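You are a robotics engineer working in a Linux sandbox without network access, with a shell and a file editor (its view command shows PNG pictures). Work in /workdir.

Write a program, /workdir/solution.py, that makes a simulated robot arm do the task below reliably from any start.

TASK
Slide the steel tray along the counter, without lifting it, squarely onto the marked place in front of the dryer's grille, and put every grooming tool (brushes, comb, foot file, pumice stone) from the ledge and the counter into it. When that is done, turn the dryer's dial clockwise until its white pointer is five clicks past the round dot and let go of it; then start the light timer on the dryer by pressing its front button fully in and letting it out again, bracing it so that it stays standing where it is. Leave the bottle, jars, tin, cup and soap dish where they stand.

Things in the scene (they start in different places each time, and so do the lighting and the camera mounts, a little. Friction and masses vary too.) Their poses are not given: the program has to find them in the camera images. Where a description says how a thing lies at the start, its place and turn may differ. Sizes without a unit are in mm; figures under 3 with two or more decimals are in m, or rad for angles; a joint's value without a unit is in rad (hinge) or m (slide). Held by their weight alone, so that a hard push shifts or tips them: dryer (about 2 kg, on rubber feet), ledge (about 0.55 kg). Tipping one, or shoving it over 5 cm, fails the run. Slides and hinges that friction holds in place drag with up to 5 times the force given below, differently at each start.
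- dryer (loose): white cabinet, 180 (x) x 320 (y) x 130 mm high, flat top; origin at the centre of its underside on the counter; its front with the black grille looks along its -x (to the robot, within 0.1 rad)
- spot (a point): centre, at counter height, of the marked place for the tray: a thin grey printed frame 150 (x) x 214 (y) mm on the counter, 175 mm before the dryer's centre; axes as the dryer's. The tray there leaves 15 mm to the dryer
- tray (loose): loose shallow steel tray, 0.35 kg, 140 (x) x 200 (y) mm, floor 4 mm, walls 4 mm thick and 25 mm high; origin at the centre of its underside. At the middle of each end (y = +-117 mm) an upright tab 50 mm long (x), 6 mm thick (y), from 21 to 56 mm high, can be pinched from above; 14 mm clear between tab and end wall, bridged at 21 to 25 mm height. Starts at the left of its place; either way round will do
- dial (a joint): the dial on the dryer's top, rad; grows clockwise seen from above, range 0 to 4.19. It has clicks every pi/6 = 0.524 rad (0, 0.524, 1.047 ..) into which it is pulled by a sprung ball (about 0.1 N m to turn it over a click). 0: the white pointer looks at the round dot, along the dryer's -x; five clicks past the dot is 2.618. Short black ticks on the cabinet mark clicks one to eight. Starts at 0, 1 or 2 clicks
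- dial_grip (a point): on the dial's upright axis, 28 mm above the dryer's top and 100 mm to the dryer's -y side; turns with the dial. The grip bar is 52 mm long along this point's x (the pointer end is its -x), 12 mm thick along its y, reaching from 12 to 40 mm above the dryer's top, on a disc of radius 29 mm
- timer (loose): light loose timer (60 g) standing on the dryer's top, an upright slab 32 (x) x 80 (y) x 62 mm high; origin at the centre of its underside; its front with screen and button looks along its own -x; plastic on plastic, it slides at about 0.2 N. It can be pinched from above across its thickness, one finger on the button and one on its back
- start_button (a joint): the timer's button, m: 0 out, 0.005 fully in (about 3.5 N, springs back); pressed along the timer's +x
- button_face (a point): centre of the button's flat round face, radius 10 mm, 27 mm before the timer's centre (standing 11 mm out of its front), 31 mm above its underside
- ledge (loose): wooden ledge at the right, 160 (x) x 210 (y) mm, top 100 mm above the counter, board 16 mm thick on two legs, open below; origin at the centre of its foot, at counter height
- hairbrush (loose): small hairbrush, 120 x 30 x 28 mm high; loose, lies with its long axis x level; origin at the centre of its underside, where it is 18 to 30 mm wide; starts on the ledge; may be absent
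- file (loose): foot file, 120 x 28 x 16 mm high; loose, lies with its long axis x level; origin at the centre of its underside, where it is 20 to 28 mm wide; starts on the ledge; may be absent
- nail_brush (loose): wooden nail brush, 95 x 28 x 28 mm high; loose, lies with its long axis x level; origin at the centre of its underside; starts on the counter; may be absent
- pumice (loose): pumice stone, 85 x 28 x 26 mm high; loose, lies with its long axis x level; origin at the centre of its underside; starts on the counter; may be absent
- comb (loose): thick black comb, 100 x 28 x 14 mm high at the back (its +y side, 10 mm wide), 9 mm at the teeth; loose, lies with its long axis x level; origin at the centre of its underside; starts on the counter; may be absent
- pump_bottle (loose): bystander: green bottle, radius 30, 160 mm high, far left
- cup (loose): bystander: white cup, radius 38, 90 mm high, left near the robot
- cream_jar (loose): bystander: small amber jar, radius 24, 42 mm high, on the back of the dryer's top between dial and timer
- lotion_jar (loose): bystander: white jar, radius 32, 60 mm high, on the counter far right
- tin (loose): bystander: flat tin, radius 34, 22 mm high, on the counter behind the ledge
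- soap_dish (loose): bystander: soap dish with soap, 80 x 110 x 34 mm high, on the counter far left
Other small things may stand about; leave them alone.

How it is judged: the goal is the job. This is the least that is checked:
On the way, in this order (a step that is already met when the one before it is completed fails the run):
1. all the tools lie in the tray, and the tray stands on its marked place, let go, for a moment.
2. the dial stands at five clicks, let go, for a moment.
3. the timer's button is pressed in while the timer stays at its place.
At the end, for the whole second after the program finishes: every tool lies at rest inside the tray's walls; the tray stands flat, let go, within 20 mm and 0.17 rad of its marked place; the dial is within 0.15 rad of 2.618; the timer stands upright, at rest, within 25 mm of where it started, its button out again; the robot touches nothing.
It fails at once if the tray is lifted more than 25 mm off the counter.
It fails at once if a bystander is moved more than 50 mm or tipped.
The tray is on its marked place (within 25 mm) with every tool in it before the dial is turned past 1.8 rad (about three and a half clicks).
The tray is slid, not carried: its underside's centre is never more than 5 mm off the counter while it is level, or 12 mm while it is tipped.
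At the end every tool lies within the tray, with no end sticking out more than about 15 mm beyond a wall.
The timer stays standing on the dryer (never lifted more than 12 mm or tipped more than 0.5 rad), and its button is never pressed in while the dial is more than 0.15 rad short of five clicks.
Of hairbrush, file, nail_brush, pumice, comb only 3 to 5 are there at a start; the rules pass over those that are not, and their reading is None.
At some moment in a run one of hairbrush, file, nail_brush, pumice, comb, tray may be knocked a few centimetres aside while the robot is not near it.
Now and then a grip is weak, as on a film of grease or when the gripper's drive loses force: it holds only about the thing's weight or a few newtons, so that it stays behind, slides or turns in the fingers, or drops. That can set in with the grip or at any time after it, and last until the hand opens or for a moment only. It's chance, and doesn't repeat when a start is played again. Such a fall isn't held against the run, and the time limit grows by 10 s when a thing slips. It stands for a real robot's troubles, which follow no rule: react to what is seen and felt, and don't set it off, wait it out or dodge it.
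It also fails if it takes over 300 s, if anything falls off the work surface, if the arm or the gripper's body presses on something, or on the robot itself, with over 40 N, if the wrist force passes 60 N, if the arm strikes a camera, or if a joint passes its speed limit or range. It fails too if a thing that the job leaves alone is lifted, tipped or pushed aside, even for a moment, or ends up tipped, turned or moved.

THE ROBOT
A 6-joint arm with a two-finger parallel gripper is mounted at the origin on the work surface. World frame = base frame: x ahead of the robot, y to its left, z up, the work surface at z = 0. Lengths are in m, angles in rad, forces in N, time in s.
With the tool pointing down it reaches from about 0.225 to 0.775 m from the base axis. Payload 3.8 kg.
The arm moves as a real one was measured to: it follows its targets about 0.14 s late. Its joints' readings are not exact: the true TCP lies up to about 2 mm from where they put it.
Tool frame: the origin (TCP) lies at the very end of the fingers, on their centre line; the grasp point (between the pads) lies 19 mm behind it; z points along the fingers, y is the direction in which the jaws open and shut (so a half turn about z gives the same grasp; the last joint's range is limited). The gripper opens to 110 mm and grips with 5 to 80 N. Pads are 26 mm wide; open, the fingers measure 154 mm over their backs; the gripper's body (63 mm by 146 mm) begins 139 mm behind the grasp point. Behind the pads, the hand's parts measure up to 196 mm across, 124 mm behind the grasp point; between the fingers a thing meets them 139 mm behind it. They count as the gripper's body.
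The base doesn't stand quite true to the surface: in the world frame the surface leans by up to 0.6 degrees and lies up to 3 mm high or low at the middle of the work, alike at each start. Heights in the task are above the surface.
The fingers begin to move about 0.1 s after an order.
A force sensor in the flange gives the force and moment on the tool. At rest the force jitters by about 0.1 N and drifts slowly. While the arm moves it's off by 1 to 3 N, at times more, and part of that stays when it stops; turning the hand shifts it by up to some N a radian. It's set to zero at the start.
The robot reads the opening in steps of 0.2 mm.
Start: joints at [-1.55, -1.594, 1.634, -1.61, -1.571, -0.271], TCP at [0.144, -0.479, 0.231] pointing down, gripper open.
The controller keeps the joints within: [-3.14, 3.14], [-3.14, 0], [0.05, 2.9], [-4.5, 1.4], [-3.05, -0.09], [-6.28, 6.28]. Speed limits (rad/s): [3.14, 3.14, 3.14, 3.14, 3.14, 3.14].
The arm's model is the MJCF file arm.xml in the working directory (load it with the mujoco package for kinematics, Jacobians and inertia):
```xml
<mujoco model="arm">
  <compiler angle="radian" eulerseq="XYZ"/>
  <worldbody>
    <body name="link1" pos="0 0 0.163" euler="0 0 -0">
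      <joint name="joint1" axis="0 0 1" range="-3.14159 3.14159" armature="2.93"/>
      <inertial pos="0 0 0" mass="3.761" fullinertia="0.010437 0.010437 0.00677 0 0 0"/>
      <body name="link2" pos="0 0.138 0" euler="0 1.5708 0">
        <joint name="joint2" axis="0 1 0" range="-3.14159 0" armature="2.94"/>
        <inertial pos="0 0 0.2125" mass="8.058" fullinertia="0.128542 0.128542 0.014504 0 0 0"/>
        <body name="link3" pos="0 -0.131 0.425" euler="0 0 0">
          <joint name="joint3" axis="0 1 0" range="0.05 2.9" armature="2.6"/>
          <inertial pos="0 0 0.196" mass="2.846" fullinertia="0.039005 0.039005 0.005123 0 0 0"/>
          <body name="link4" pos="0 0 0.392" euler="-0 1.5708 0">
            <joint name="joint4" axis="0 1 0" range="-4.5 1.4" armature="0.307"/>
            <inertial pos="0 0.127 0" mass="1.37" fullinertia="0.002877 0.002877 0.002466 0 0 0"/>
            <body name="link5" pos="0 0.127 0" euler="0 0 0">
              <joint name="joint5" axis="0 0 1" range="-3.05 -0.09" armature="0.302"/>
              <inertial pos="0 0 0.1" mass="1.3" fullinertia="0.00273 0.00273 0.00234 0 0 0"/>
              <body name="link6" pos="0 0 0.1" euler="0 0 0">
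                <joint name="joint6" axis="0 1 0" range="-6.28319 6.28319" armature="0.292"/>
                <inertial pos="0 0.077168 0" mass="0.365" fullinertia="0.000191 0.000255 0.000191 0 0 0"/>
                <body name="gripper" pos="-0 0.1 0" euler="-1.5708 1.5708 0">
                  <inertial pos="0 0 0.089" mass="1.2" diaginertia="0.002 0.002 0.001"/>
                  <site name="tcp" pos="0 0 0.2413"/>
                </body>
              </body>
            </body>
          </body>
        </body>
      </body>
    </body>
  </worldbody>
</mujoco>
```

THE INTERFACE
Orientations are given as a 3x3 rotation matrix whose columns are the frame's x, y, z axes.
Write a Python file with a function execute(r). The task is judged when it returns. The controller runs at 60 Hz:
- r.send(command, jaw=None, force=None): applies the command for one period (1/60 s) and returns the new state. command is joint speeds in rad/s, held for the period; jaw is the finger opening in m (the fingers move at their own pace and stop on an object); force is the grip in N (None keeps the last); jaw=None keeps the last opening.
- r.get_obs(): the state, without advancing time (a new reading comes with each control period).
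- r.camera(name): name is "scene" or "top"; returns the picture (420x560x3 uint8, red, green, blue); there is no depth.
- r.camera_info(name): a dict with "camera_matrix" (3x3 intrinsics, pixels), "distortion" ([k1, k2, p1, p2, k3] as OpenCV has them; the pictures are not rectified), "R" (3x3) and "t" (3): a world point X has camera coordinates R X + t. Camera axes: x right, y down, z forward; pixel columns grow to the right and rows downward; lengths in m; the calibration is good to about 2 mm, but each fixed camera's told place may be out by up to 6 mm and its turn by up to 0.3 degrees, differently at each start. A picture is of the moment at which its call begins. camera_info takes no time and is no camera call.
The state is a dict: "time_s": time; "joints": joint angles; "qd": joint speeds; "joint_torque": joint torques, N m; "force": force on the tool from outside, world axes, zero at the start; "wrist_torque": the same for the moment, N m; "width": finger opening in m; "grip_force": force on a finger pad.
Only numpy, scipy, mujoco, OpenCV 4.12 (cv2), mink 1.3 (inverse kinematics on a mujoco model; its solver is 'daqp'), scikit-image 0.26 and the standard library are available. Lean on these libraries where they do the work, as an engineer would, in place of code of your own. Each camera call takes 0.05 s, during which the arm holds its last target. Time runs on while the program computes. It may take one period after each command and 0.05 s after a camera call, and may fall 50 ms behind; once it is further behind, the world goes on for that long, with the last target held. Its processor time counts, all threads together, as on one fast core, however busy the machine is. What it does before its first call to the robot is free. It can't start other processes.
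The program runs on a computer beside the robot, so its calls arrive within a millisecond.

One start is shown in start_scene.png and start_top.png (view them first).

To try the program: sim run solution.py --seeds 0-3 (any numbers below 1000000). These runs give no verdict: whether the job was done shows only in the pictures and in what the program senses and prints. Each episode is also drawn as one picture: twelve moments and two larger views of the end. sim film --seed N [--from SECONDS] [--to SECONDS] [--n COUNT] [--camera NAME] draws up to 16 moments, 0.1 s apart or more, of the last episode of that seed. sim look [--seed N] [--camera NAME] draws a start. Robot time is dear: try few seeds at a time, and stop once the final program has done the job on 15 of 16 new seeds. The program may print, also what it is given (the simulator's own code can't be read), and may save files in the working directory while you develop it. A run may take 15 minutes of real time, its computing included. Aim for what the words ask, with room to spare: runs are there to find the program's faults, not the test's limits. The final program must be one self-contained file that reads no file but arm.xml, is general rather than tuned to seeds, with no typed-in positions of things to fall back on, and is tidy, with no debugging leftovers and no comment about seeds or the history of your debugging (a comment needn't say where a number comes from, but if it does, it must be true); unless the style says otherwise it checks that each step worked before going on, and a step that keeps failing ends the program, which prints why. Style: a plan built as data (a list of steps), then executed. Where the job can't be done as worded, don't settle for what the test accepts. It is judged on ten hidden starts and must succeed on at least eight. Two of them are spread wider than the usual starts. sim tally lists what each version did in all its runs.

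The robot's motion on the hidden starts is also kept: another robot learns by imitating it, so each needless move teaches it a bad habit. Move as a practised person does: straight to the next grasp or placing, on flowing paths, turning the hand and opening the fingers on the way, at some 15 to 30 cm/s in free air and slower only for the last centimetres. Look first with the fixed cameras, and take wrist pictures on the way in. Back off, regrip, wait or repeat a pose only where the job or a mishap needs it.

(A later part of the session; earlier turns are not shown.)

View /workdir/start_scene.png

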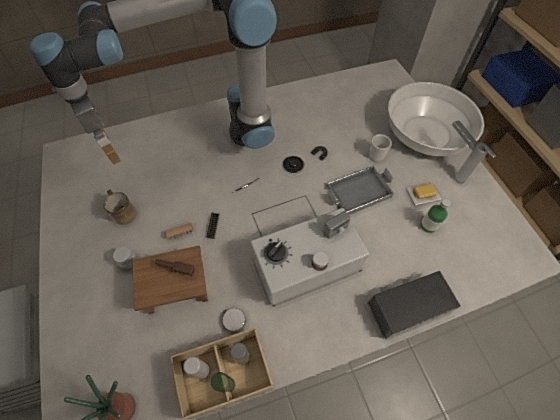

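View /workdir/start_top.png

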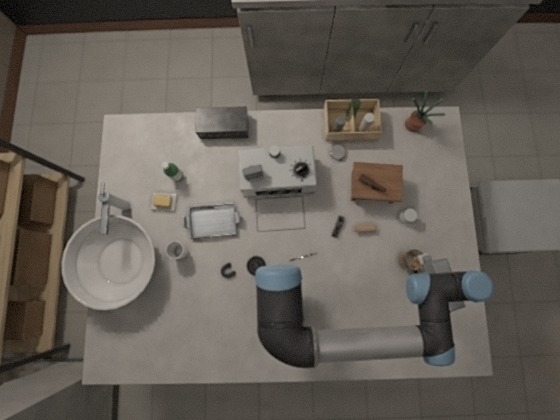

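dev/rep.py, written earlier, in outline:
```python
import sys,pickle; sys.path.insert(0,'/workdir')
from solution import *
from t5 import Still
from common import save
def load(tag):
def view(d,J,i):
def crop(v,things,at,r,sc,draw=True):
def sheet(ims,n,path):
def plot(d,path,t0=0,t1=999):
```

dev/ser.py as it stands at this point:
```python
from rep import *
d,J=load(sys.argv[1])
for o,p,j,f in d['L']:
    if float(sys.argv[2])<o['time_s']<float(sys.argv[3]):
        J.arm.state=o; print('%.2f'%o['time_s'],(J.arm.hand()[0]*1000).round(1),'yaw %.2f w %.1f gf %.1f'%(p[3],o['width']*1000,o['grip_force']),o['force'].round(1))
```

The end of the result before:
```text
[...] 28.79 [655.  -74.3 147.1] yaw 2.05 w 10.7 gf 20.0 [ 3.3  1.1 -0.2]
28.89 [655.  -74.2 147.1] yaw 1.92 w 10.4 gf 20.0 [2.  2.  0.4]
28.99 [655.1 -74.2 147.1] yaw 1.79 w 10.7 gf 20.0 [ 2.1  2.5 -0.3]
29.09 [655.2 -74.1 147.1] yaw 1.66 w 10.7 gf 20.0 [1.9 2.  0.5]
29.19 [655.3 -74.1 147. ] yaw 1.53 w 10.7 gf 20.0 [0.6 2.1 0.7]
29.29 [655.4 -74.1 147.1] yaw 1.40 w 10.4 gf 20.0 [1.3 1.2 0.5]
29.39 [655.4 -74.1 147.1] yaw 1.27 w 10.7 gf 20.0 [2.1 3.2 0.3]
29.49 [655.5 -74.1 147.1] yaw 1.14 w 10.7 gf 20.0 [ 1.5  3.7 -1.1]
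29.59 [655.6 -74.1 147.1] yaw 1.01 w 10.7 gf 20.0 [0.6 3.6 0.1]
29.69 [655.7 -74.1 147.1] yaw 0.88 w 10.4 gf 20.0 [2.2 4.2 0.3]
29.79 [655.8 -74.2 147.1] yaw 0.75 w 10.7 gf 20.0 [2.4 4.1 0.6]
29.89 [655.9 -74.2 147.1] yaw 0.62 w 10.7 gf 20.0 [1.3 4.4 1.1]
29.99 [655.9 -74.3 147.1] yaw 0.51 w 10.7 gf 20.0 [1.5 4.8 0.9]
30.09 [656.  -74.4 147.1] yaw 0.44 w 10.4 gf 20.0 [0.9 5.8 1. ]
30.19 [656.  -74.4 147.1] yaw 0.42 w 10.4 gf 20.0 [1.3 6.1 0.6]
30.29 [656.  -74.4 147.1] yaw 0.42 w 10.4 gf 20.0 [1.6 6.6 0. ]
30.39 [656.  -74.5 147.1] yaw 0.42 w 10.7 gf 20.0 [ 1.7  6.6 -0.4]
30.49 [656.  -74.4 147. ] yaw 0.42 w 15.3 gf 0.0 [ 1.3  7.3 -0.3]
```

```bash
cd /workdir; cat > dev/pk.py <<'E'
from rep import *
for tag in sys.argv[1:]:
    d,J=load(tag); L=d['L']; t=np.array([l[0]['time_s'] for l in L]); F=np.array([l[0]['force'] for l in L])
    T=[]
    for l in L: J.arm.state=l[0]; T.append(J.arm.hand()[1]-J.arm.zeroed_R)
    T=np.array(T); b=np.linalg.lstsq(T.reshape(-1,3),F.ravel(),rcond=1e-2)[0]; G=F-T@b; n=np.linalg.norm(G,axis=1); print(tag,'bias',b.round(1),end=' ')
    for _ in range(4):
        i=n.argmax()
        if n[i]<5: break
        print('| t%.2f'%t[i],G[i].round(0),'at',L[i][1][:3].round(3),end=' '); n[np.abs(t-t[i])<1]=0
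    print()
E
python dev/pk.py 5740 6010 4347 9569 5907; python dev/ser.py 5907 16.3 17.1; cat > dev/dif.py <<'E'
from rep import *
ims=[]
for tag in sys.argv[1:]:
    d,J=load(tag); a=d['scene'][0].astype(np.float32); b=d['end']['scene'].astype(np.float32); a*=np.median(b)/np.median(a)
    ims.append(cv2.resize(128+2*(b-a)[120:350,60:480],None,fx=2.3,fy=2.3))
sheet(ims,2,'/tmp/e.png')
E
python dev/dif.py 5740 6010 4347 9569 5907
```

View /tmp/e.png

```text
5740 bias [ 8.8  4.9 -0. ] | t39.67 [-11.  -4.   4.] at [ 0.655 -0.122  0.147] | t38.20 [ -2. -12.   1.] at [ 0.653 -0.123  0.147] | t40.77 [-10.   3.   4.] at [ 0.66  -0.124  0.147] 
6010 bias [-6.5  2.5 -0. ] | t34.91 [ -7. -11.   1.] at [ 0.634 -0.157  0.147] 
4347 bias [-1.5  1.7 -0. ] | t44.80 [ -7. -13.   1.] at [ 0.616 -0.053  0.147] 
9569 bias [ 1.   1.7 -0. ] | t46.42 [ 8. 10.  0.] at [ 0.654 -0.131  0.147] | t48.11 [-6.  2.  3.] at [ 0.652 -0.131  0.147] 
5907 bias [-1.8 -4.8  0. ] | t13.41 [-3.  1. 14.] at [ 0.521 -0.015  0.014] | t28.23 [6. 8. 1.] at [ 0.655 -0.075  0.147] 
16.31 [ 420.1 -486.2   14.6] yaw 4.00 w 56.0 gf 0.0 [ 8.7  0.4 -0.1]
16.32 [ 420.1 -486.2   13.9] yaw 4.00 w 56.0 gf 0.0 [8.6 0.6 0.1]
16.34 [ 420.1 -486.2   13.2] yaw 4.00 w 56.0 gf 0.0 [ 8.6  0.8 -0.1]
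16.36 [ 420.1 -486.2   12.5] yaw 4.00 w 56.0 gf 0.0 [8.4 0.9 0. ]
16.38 [ 420.1 -486.2   11.9] yaw 4.00 w 56.0 gf 0.0 [8.5 0.8 0.1]
16.39 [ 420.1 -486.1   11.4] yaw 4.00 w 56.0 gf 0.0 [8.8 1.  0.3]
16.51 [ 420.1 -486.1    9.4] yaw 4.00 w 51.1 gf 0.0 [8.9 1.3 0.7]
16.52 [ 420.1 -486.1    9.3] yaw 4.00 w 46.9 gf 0.0 [9.  1.1 0.8]
16.54 [ 420.1 -486.2    9.3] yaw 4.00 w 41.7 gf 0.0 [9.1 1.1 0.7]
16.56 [ 420.1 -486.2    9.2] yaw 4.00 w 36.2 gf 0.0 [8.9 1.2 0.7]
16.57 [ 420.1 -486.2    9.1] yaw 4.00 w 30.0 gf 0.0 [9.2 1.1 0.7]
16.59 [ 420.1 -486.2    9.1] yaw 4.00 w 26.0 gf 26.3 [9.6 1.4 1.5]
16.61 [ 420.1 -486.2    9.1] yaw 4.00 w 26.0 gf 25.0 [8.9 1.8 1.8]
16.62 [ 420.1 -486.2    9.1] yaw 4.00 w 26.0 gf 25.0 [9.1 1.7 2.2]
16.64 [ 420.1 -486.2    9.1] yaw 4.00 w 26.0 gf 25.0 [9.2 1.3 1.8]
16.66 [ 420.1 -486.2    9.1] yaw 4.00 w 26.0 gf 25.0 [8.7 1.8 2.2]
16.68 [ 420.1 -486.2    9.1] yaw 4.00 w 26.0 gf 25.0 [8.9 1.4 2. ]
16.69 [ 420.1 -486.2    9.1] yaw 4.00 w 26.0 gf 25.0 [8.7 1.8 2.2]
16.71 [ 420.1 -486.2    9.1] yaw 4.00 w 26.0 gf 25.0 [9.2 1.6 1.4]
16.73 [ 420.1 -486.2    9.1] yaw 4.00 w 26.0 gf 25.0 [9.3 1.  0.2]
16.74 [ 420.1 -486.2    9.2] yaw 4.00 w 26.0 gf 25.0 [ 9.2  1.5 -0.2]
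16.76 [ 420.1 -486.1    9.3] yaw 4.00 w 26.0 gf 25.0 [ 9.3  1.4 -0.5]
16.77 [ 420.1 -486.1    9.4] yaw 4.00 w 26.0 gf 25.0 [ 9.1  1.3 -0.5]
16.79 [ 420.  -486.1    9.7] yaw 4.00 w 26.0 gf 25.0 [ 8.9  1.2 -0.7]
16.81 [ 420. -486.   10.] yaw 4.00 w 26.0 gf 25.0 [ 8.9  1.2 -0.7]
16.82 [ 420.  -486.    10.5] yaw 4.00 w 26.0 gf 25.0 [ 8.6  1.2 -0.9]
16.84 [ 420.  -486.    11.2] yaw 4.00 w 26.0 gf 25.0 [ 8.3  1.3 -1.5]
16.86 [ 420.  -486.    12.1] yaw 4.00 w 26.0 gf 25.0 [ 9.1  1.4 -1.7]
16.88 [ 419.9 -485.9   13.2] yaw 4.00 w 26.0 gf 25.0 [ 8.6  1.3 -2. ]
16.89 [ 419.9 -485.9   14.4] yaw 4.00 w 26.0 gf 25.0 [ 8.5  1.1 -2.1]
16.91 [ 419.9 -485.9   15.9] yaw 4.00 w 26.0 gf 25.0 [ 8.7  0.6 -1.6]
16.93 [ 420.  -485.8   17.5] yaw 4.00 w 26.0 gf 25.0 [ 9.2  0.8 -1.8]
16.94 [ 420.  -485.7   19.4] yaw 4.00 w 26.0 gf 25.0 [ 8.8  1.1 -1.3]
16.96 [ 420.  -485.4   21.4] yaw 4.00 w 26.0 gf 25.0 [ 8.5  0.1 -0.8]
16.98 [ 420.1 -485.    23.4] yaw 3.99 w 26.0 gf 25.0 [ 8.6 -0.9 -1.3]
16.99 [ 420.2 -484.3   25.6] yaw 3.99 w 26.0 gf 25.0 [ 8.6 -0.5 -1.1]
17.01 [ 420.3 -483.4   27.8] yaw 3.99 w 26.0 gf 25.0 [ 9.5 -0.9 -1. ]
17.02 [ 420.5 -482.1   30.1] yaw 3.99 w 26.0 gf 25.0 [10.2 -0.6 -0.7]
17.04 [ 420.6 -480.6   32.3] yaw 3.99 w 26.0 gf 25.0 [9.5 0.  0.1]
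17.06 [ 420.9 -478.6   34.5] yaw 3.98 w 26.0 gf 25.0 [ 8.9 -0.5 -0.8]
17.07 [ 421.1 -476.4   36.7] yaw 3.98 w 26.0 gf 25.0 [ 9.3 -0.7 -0.2]
17.09 [ 421.5 -473.9   38.9] yaw 3.98 w 26.0 gf 25.0 [ 8.9 -0.9 -0.7]
```

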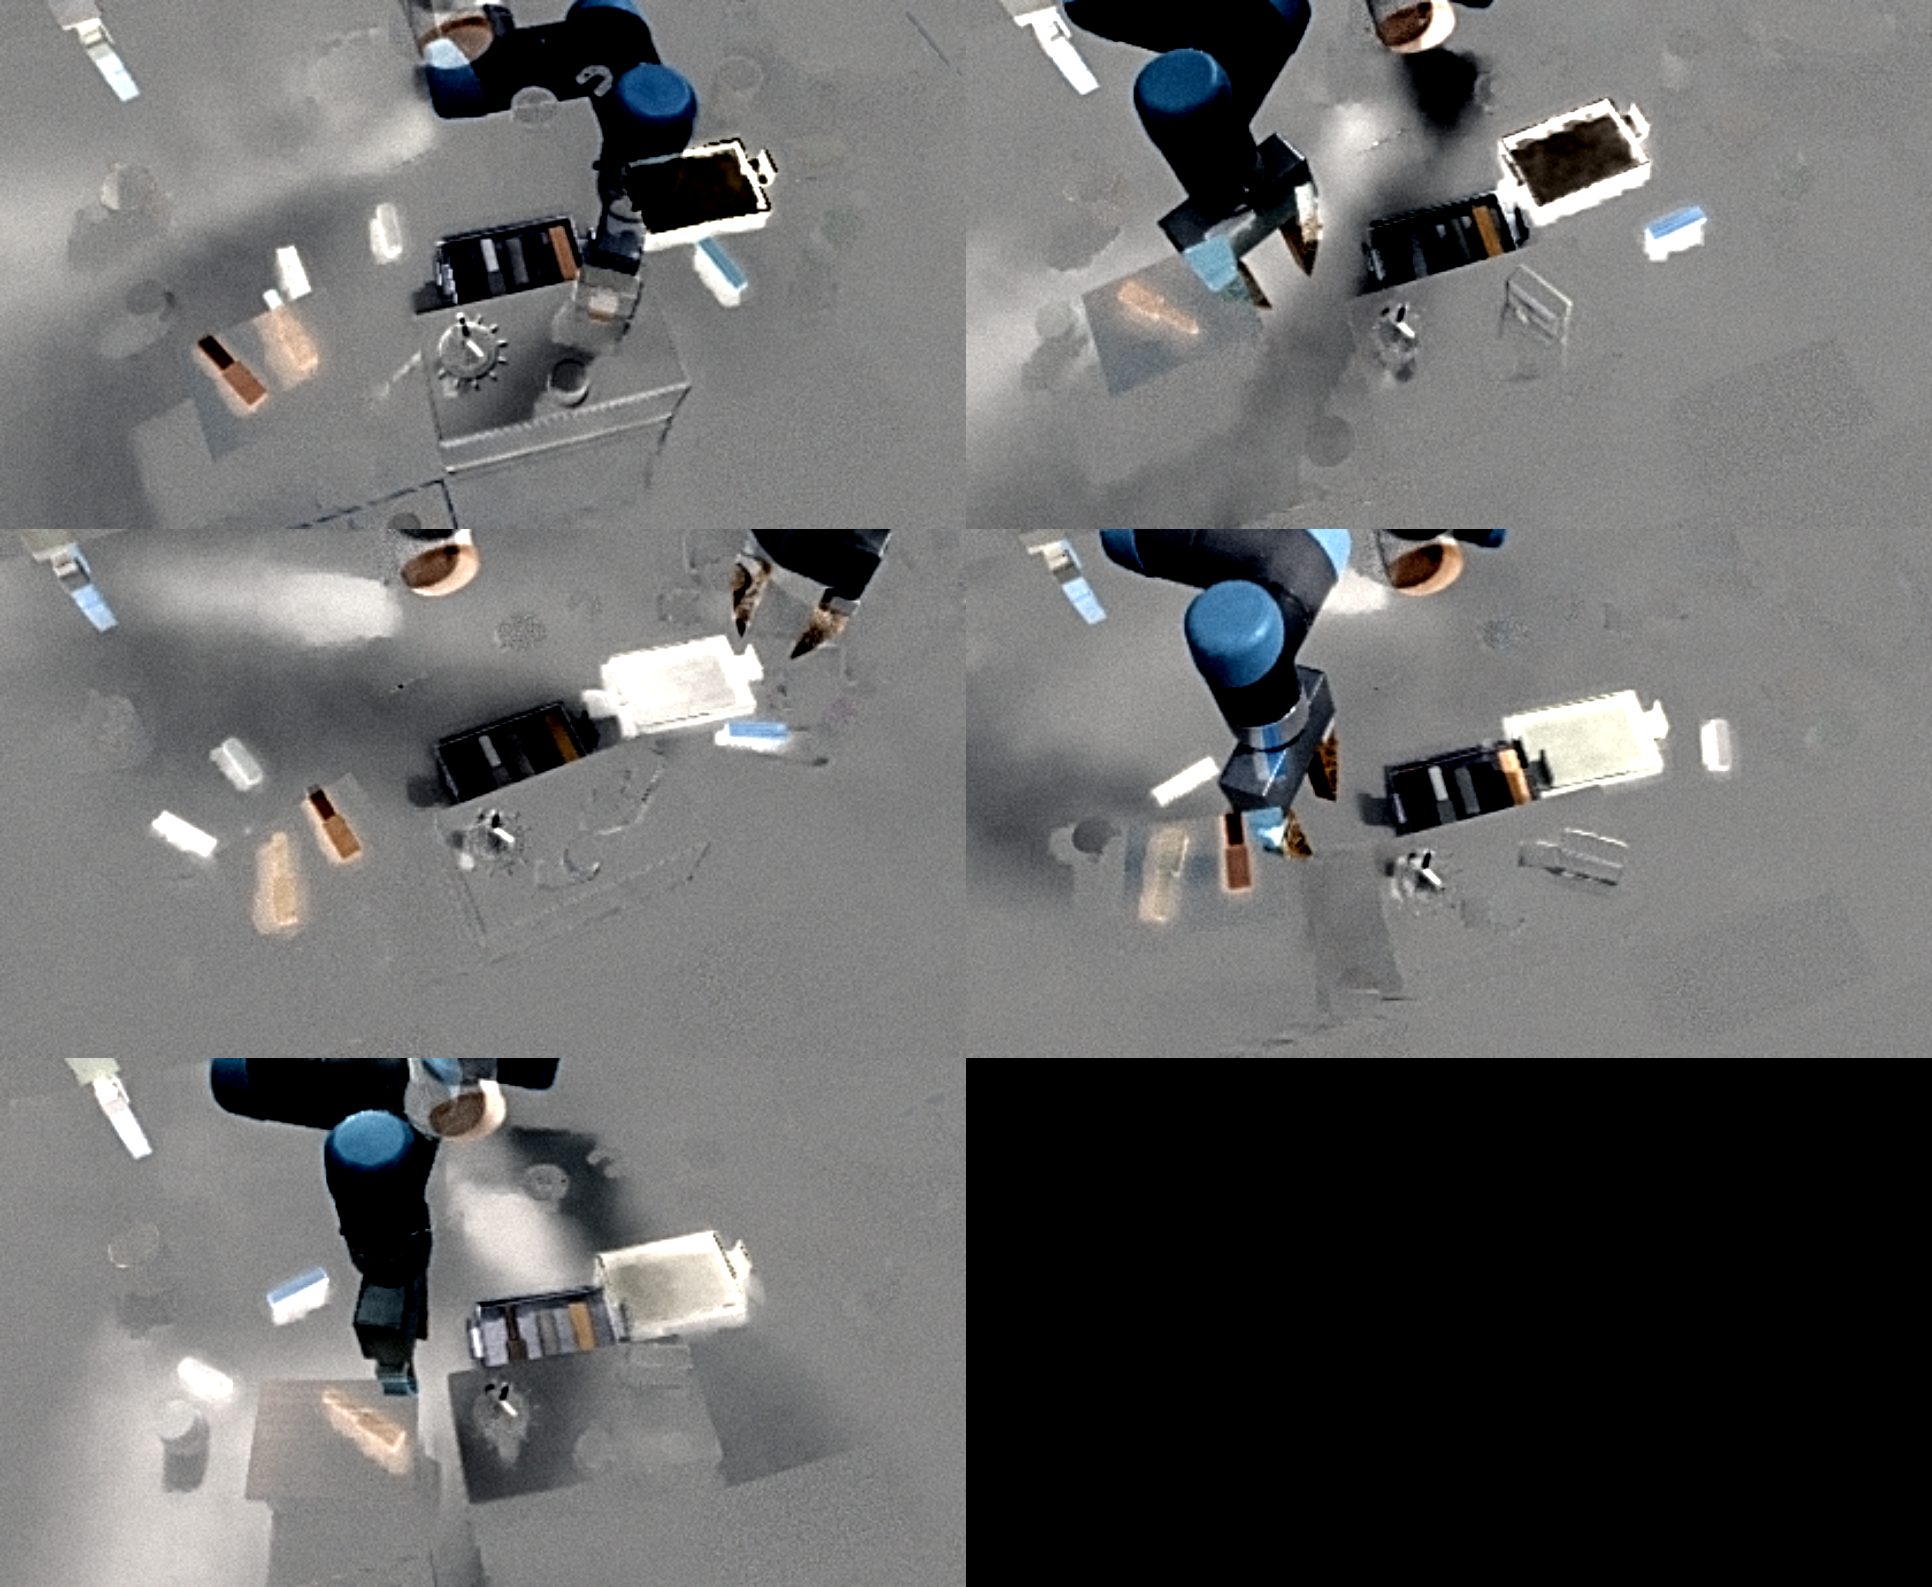

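```bash
cd /workdir; python dev/ser.py 5907 12.7 13.7 | awk 'NR%3==0'; cat > dev/z.py <<'E'
from rep import *
ims=[]
for tag in sys.argv[1:]:
    d,J=load(tag)
    c0=d['calls'][0]; th=[Thing(k,p,z) for k,(p,z) in c0['things'].items()]
    for i in (0,2): ims.append(crop(view(d,J,i),th,np.r_[c0['things']['hairbrush'][0][:2],.11],22,11)*1.5)
    c=[c for c in d['calls'] if c['name']=='hairbrush' and c['things']['hairbrush'][1]<.01][0]; th=[Thing(k,p,z) for k,(p,z) in c['things'].items()]
    for i in (c['pic']-2,c['pic']-1): ims.append(crop(view(d,J,i),th,np.r_[c['things']['hairbrush'][0][:2],.01],22,11)*1.5)
sheet(ims,4,'/tmp/e.png')
E
python dev/z.py 5907 6010 4347 9569
```

View /tmp/e.png

```text
12.74 [520.4 -14.6  41.6] yaw 3.04 w 27.7 gf 25.0 [ 4.6 -1.4 -1.2]
12.79 [520.4 -14.6  37.9] yaw 3.04 w 27.7 gf 25.0 [ 5.8 -2.  -0.3]
12.84 [520.5 -14.6  35. ] yaw 3.04 w 27.7 gf 25.0 [ 5.7 -1.8 -0.3]
12.89 [520.5 -14.6  32.4] yaw 3.04 w 27.7 gf 25.0 [ 5.6 -1.3 -0.5]
12.94 [520.5 -14.6  30. ] yaw 3.04 w 27.7 gf 25.0 [ 4.9 -2.2 -0.2]
12.99 [520.6 -14.6  27.7] yaw 3.04 w 27.7 gf 25.0 [ 5.9 -1.9 -0. ]
13.04 [520.6 -14.6  25.4] yaw 3.04 w 27.7 gf 25.0 [ 5.7 -1.8 -0.1]
13.09 [520.6 -14.6  23.1] yaw 3.04 w 27.7 gf 25.0 [ 5.4 -1.5 -0.1]
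13.14 [520.6 -14.6  20.9] yaw 3.04 w 27.7 gf 25.0 [ 5.5 -1.3 -0.2]
13.19 [520.6 -14.6  18.7] yaw 3.04 w 27.7 gf 25.0 [ 5.2 -1.4 -0.2]
13.24 [520.5 -14.6  17. ] yaw 3.04 w 27.7 gf 25.0 [ 4.9 -1.1  1.8]
13.29 [520.6 -14.6  15.9] yaw 3.04 w 27.7 gf 25.0 [ 5.1 -0.8  2.3]
13.34 [520.8 -14.6  15.5] yaw 3.04 w 27.7 gf 25.0 [ 2.2 -0.6 12.9]
13.39 [521.1 -14.7  15.4] yaw 3.04 w 27.7 gf 25.0 [ 2.4 -0.5 13.9]
13.44 [521.1 -14.7  15.2] yaw 3.04 w 31.5 gf 0.0 [ 5.8 -1.3  1. ]
13.49 [520.7 -14.6  14.7] yaw 3.04 w 34.9 gf 0.0 [ 5.5 -1.5  0.4]
13.54 [520.6 -14.6  14.6] yaw 3.04 w 36.0 gf 0.0 [ 5.7 -1.6  0.2]
13.59 [520.5 -14.6  14.9] yaw 3.04 w 36.4 gf 0.0 [ 5.5 -1.3  0. ]
13.64 [520.5 -14.5  16.1] yaw 3.04 w 36.6 gf 0.0 [ 5.3 -0.7 -0.7]
13.69 [520.4 -14.5  18.8] yaw 3.04 w 36.6 gf 0.0 [ 5.5 -0.8 -1.3]
```

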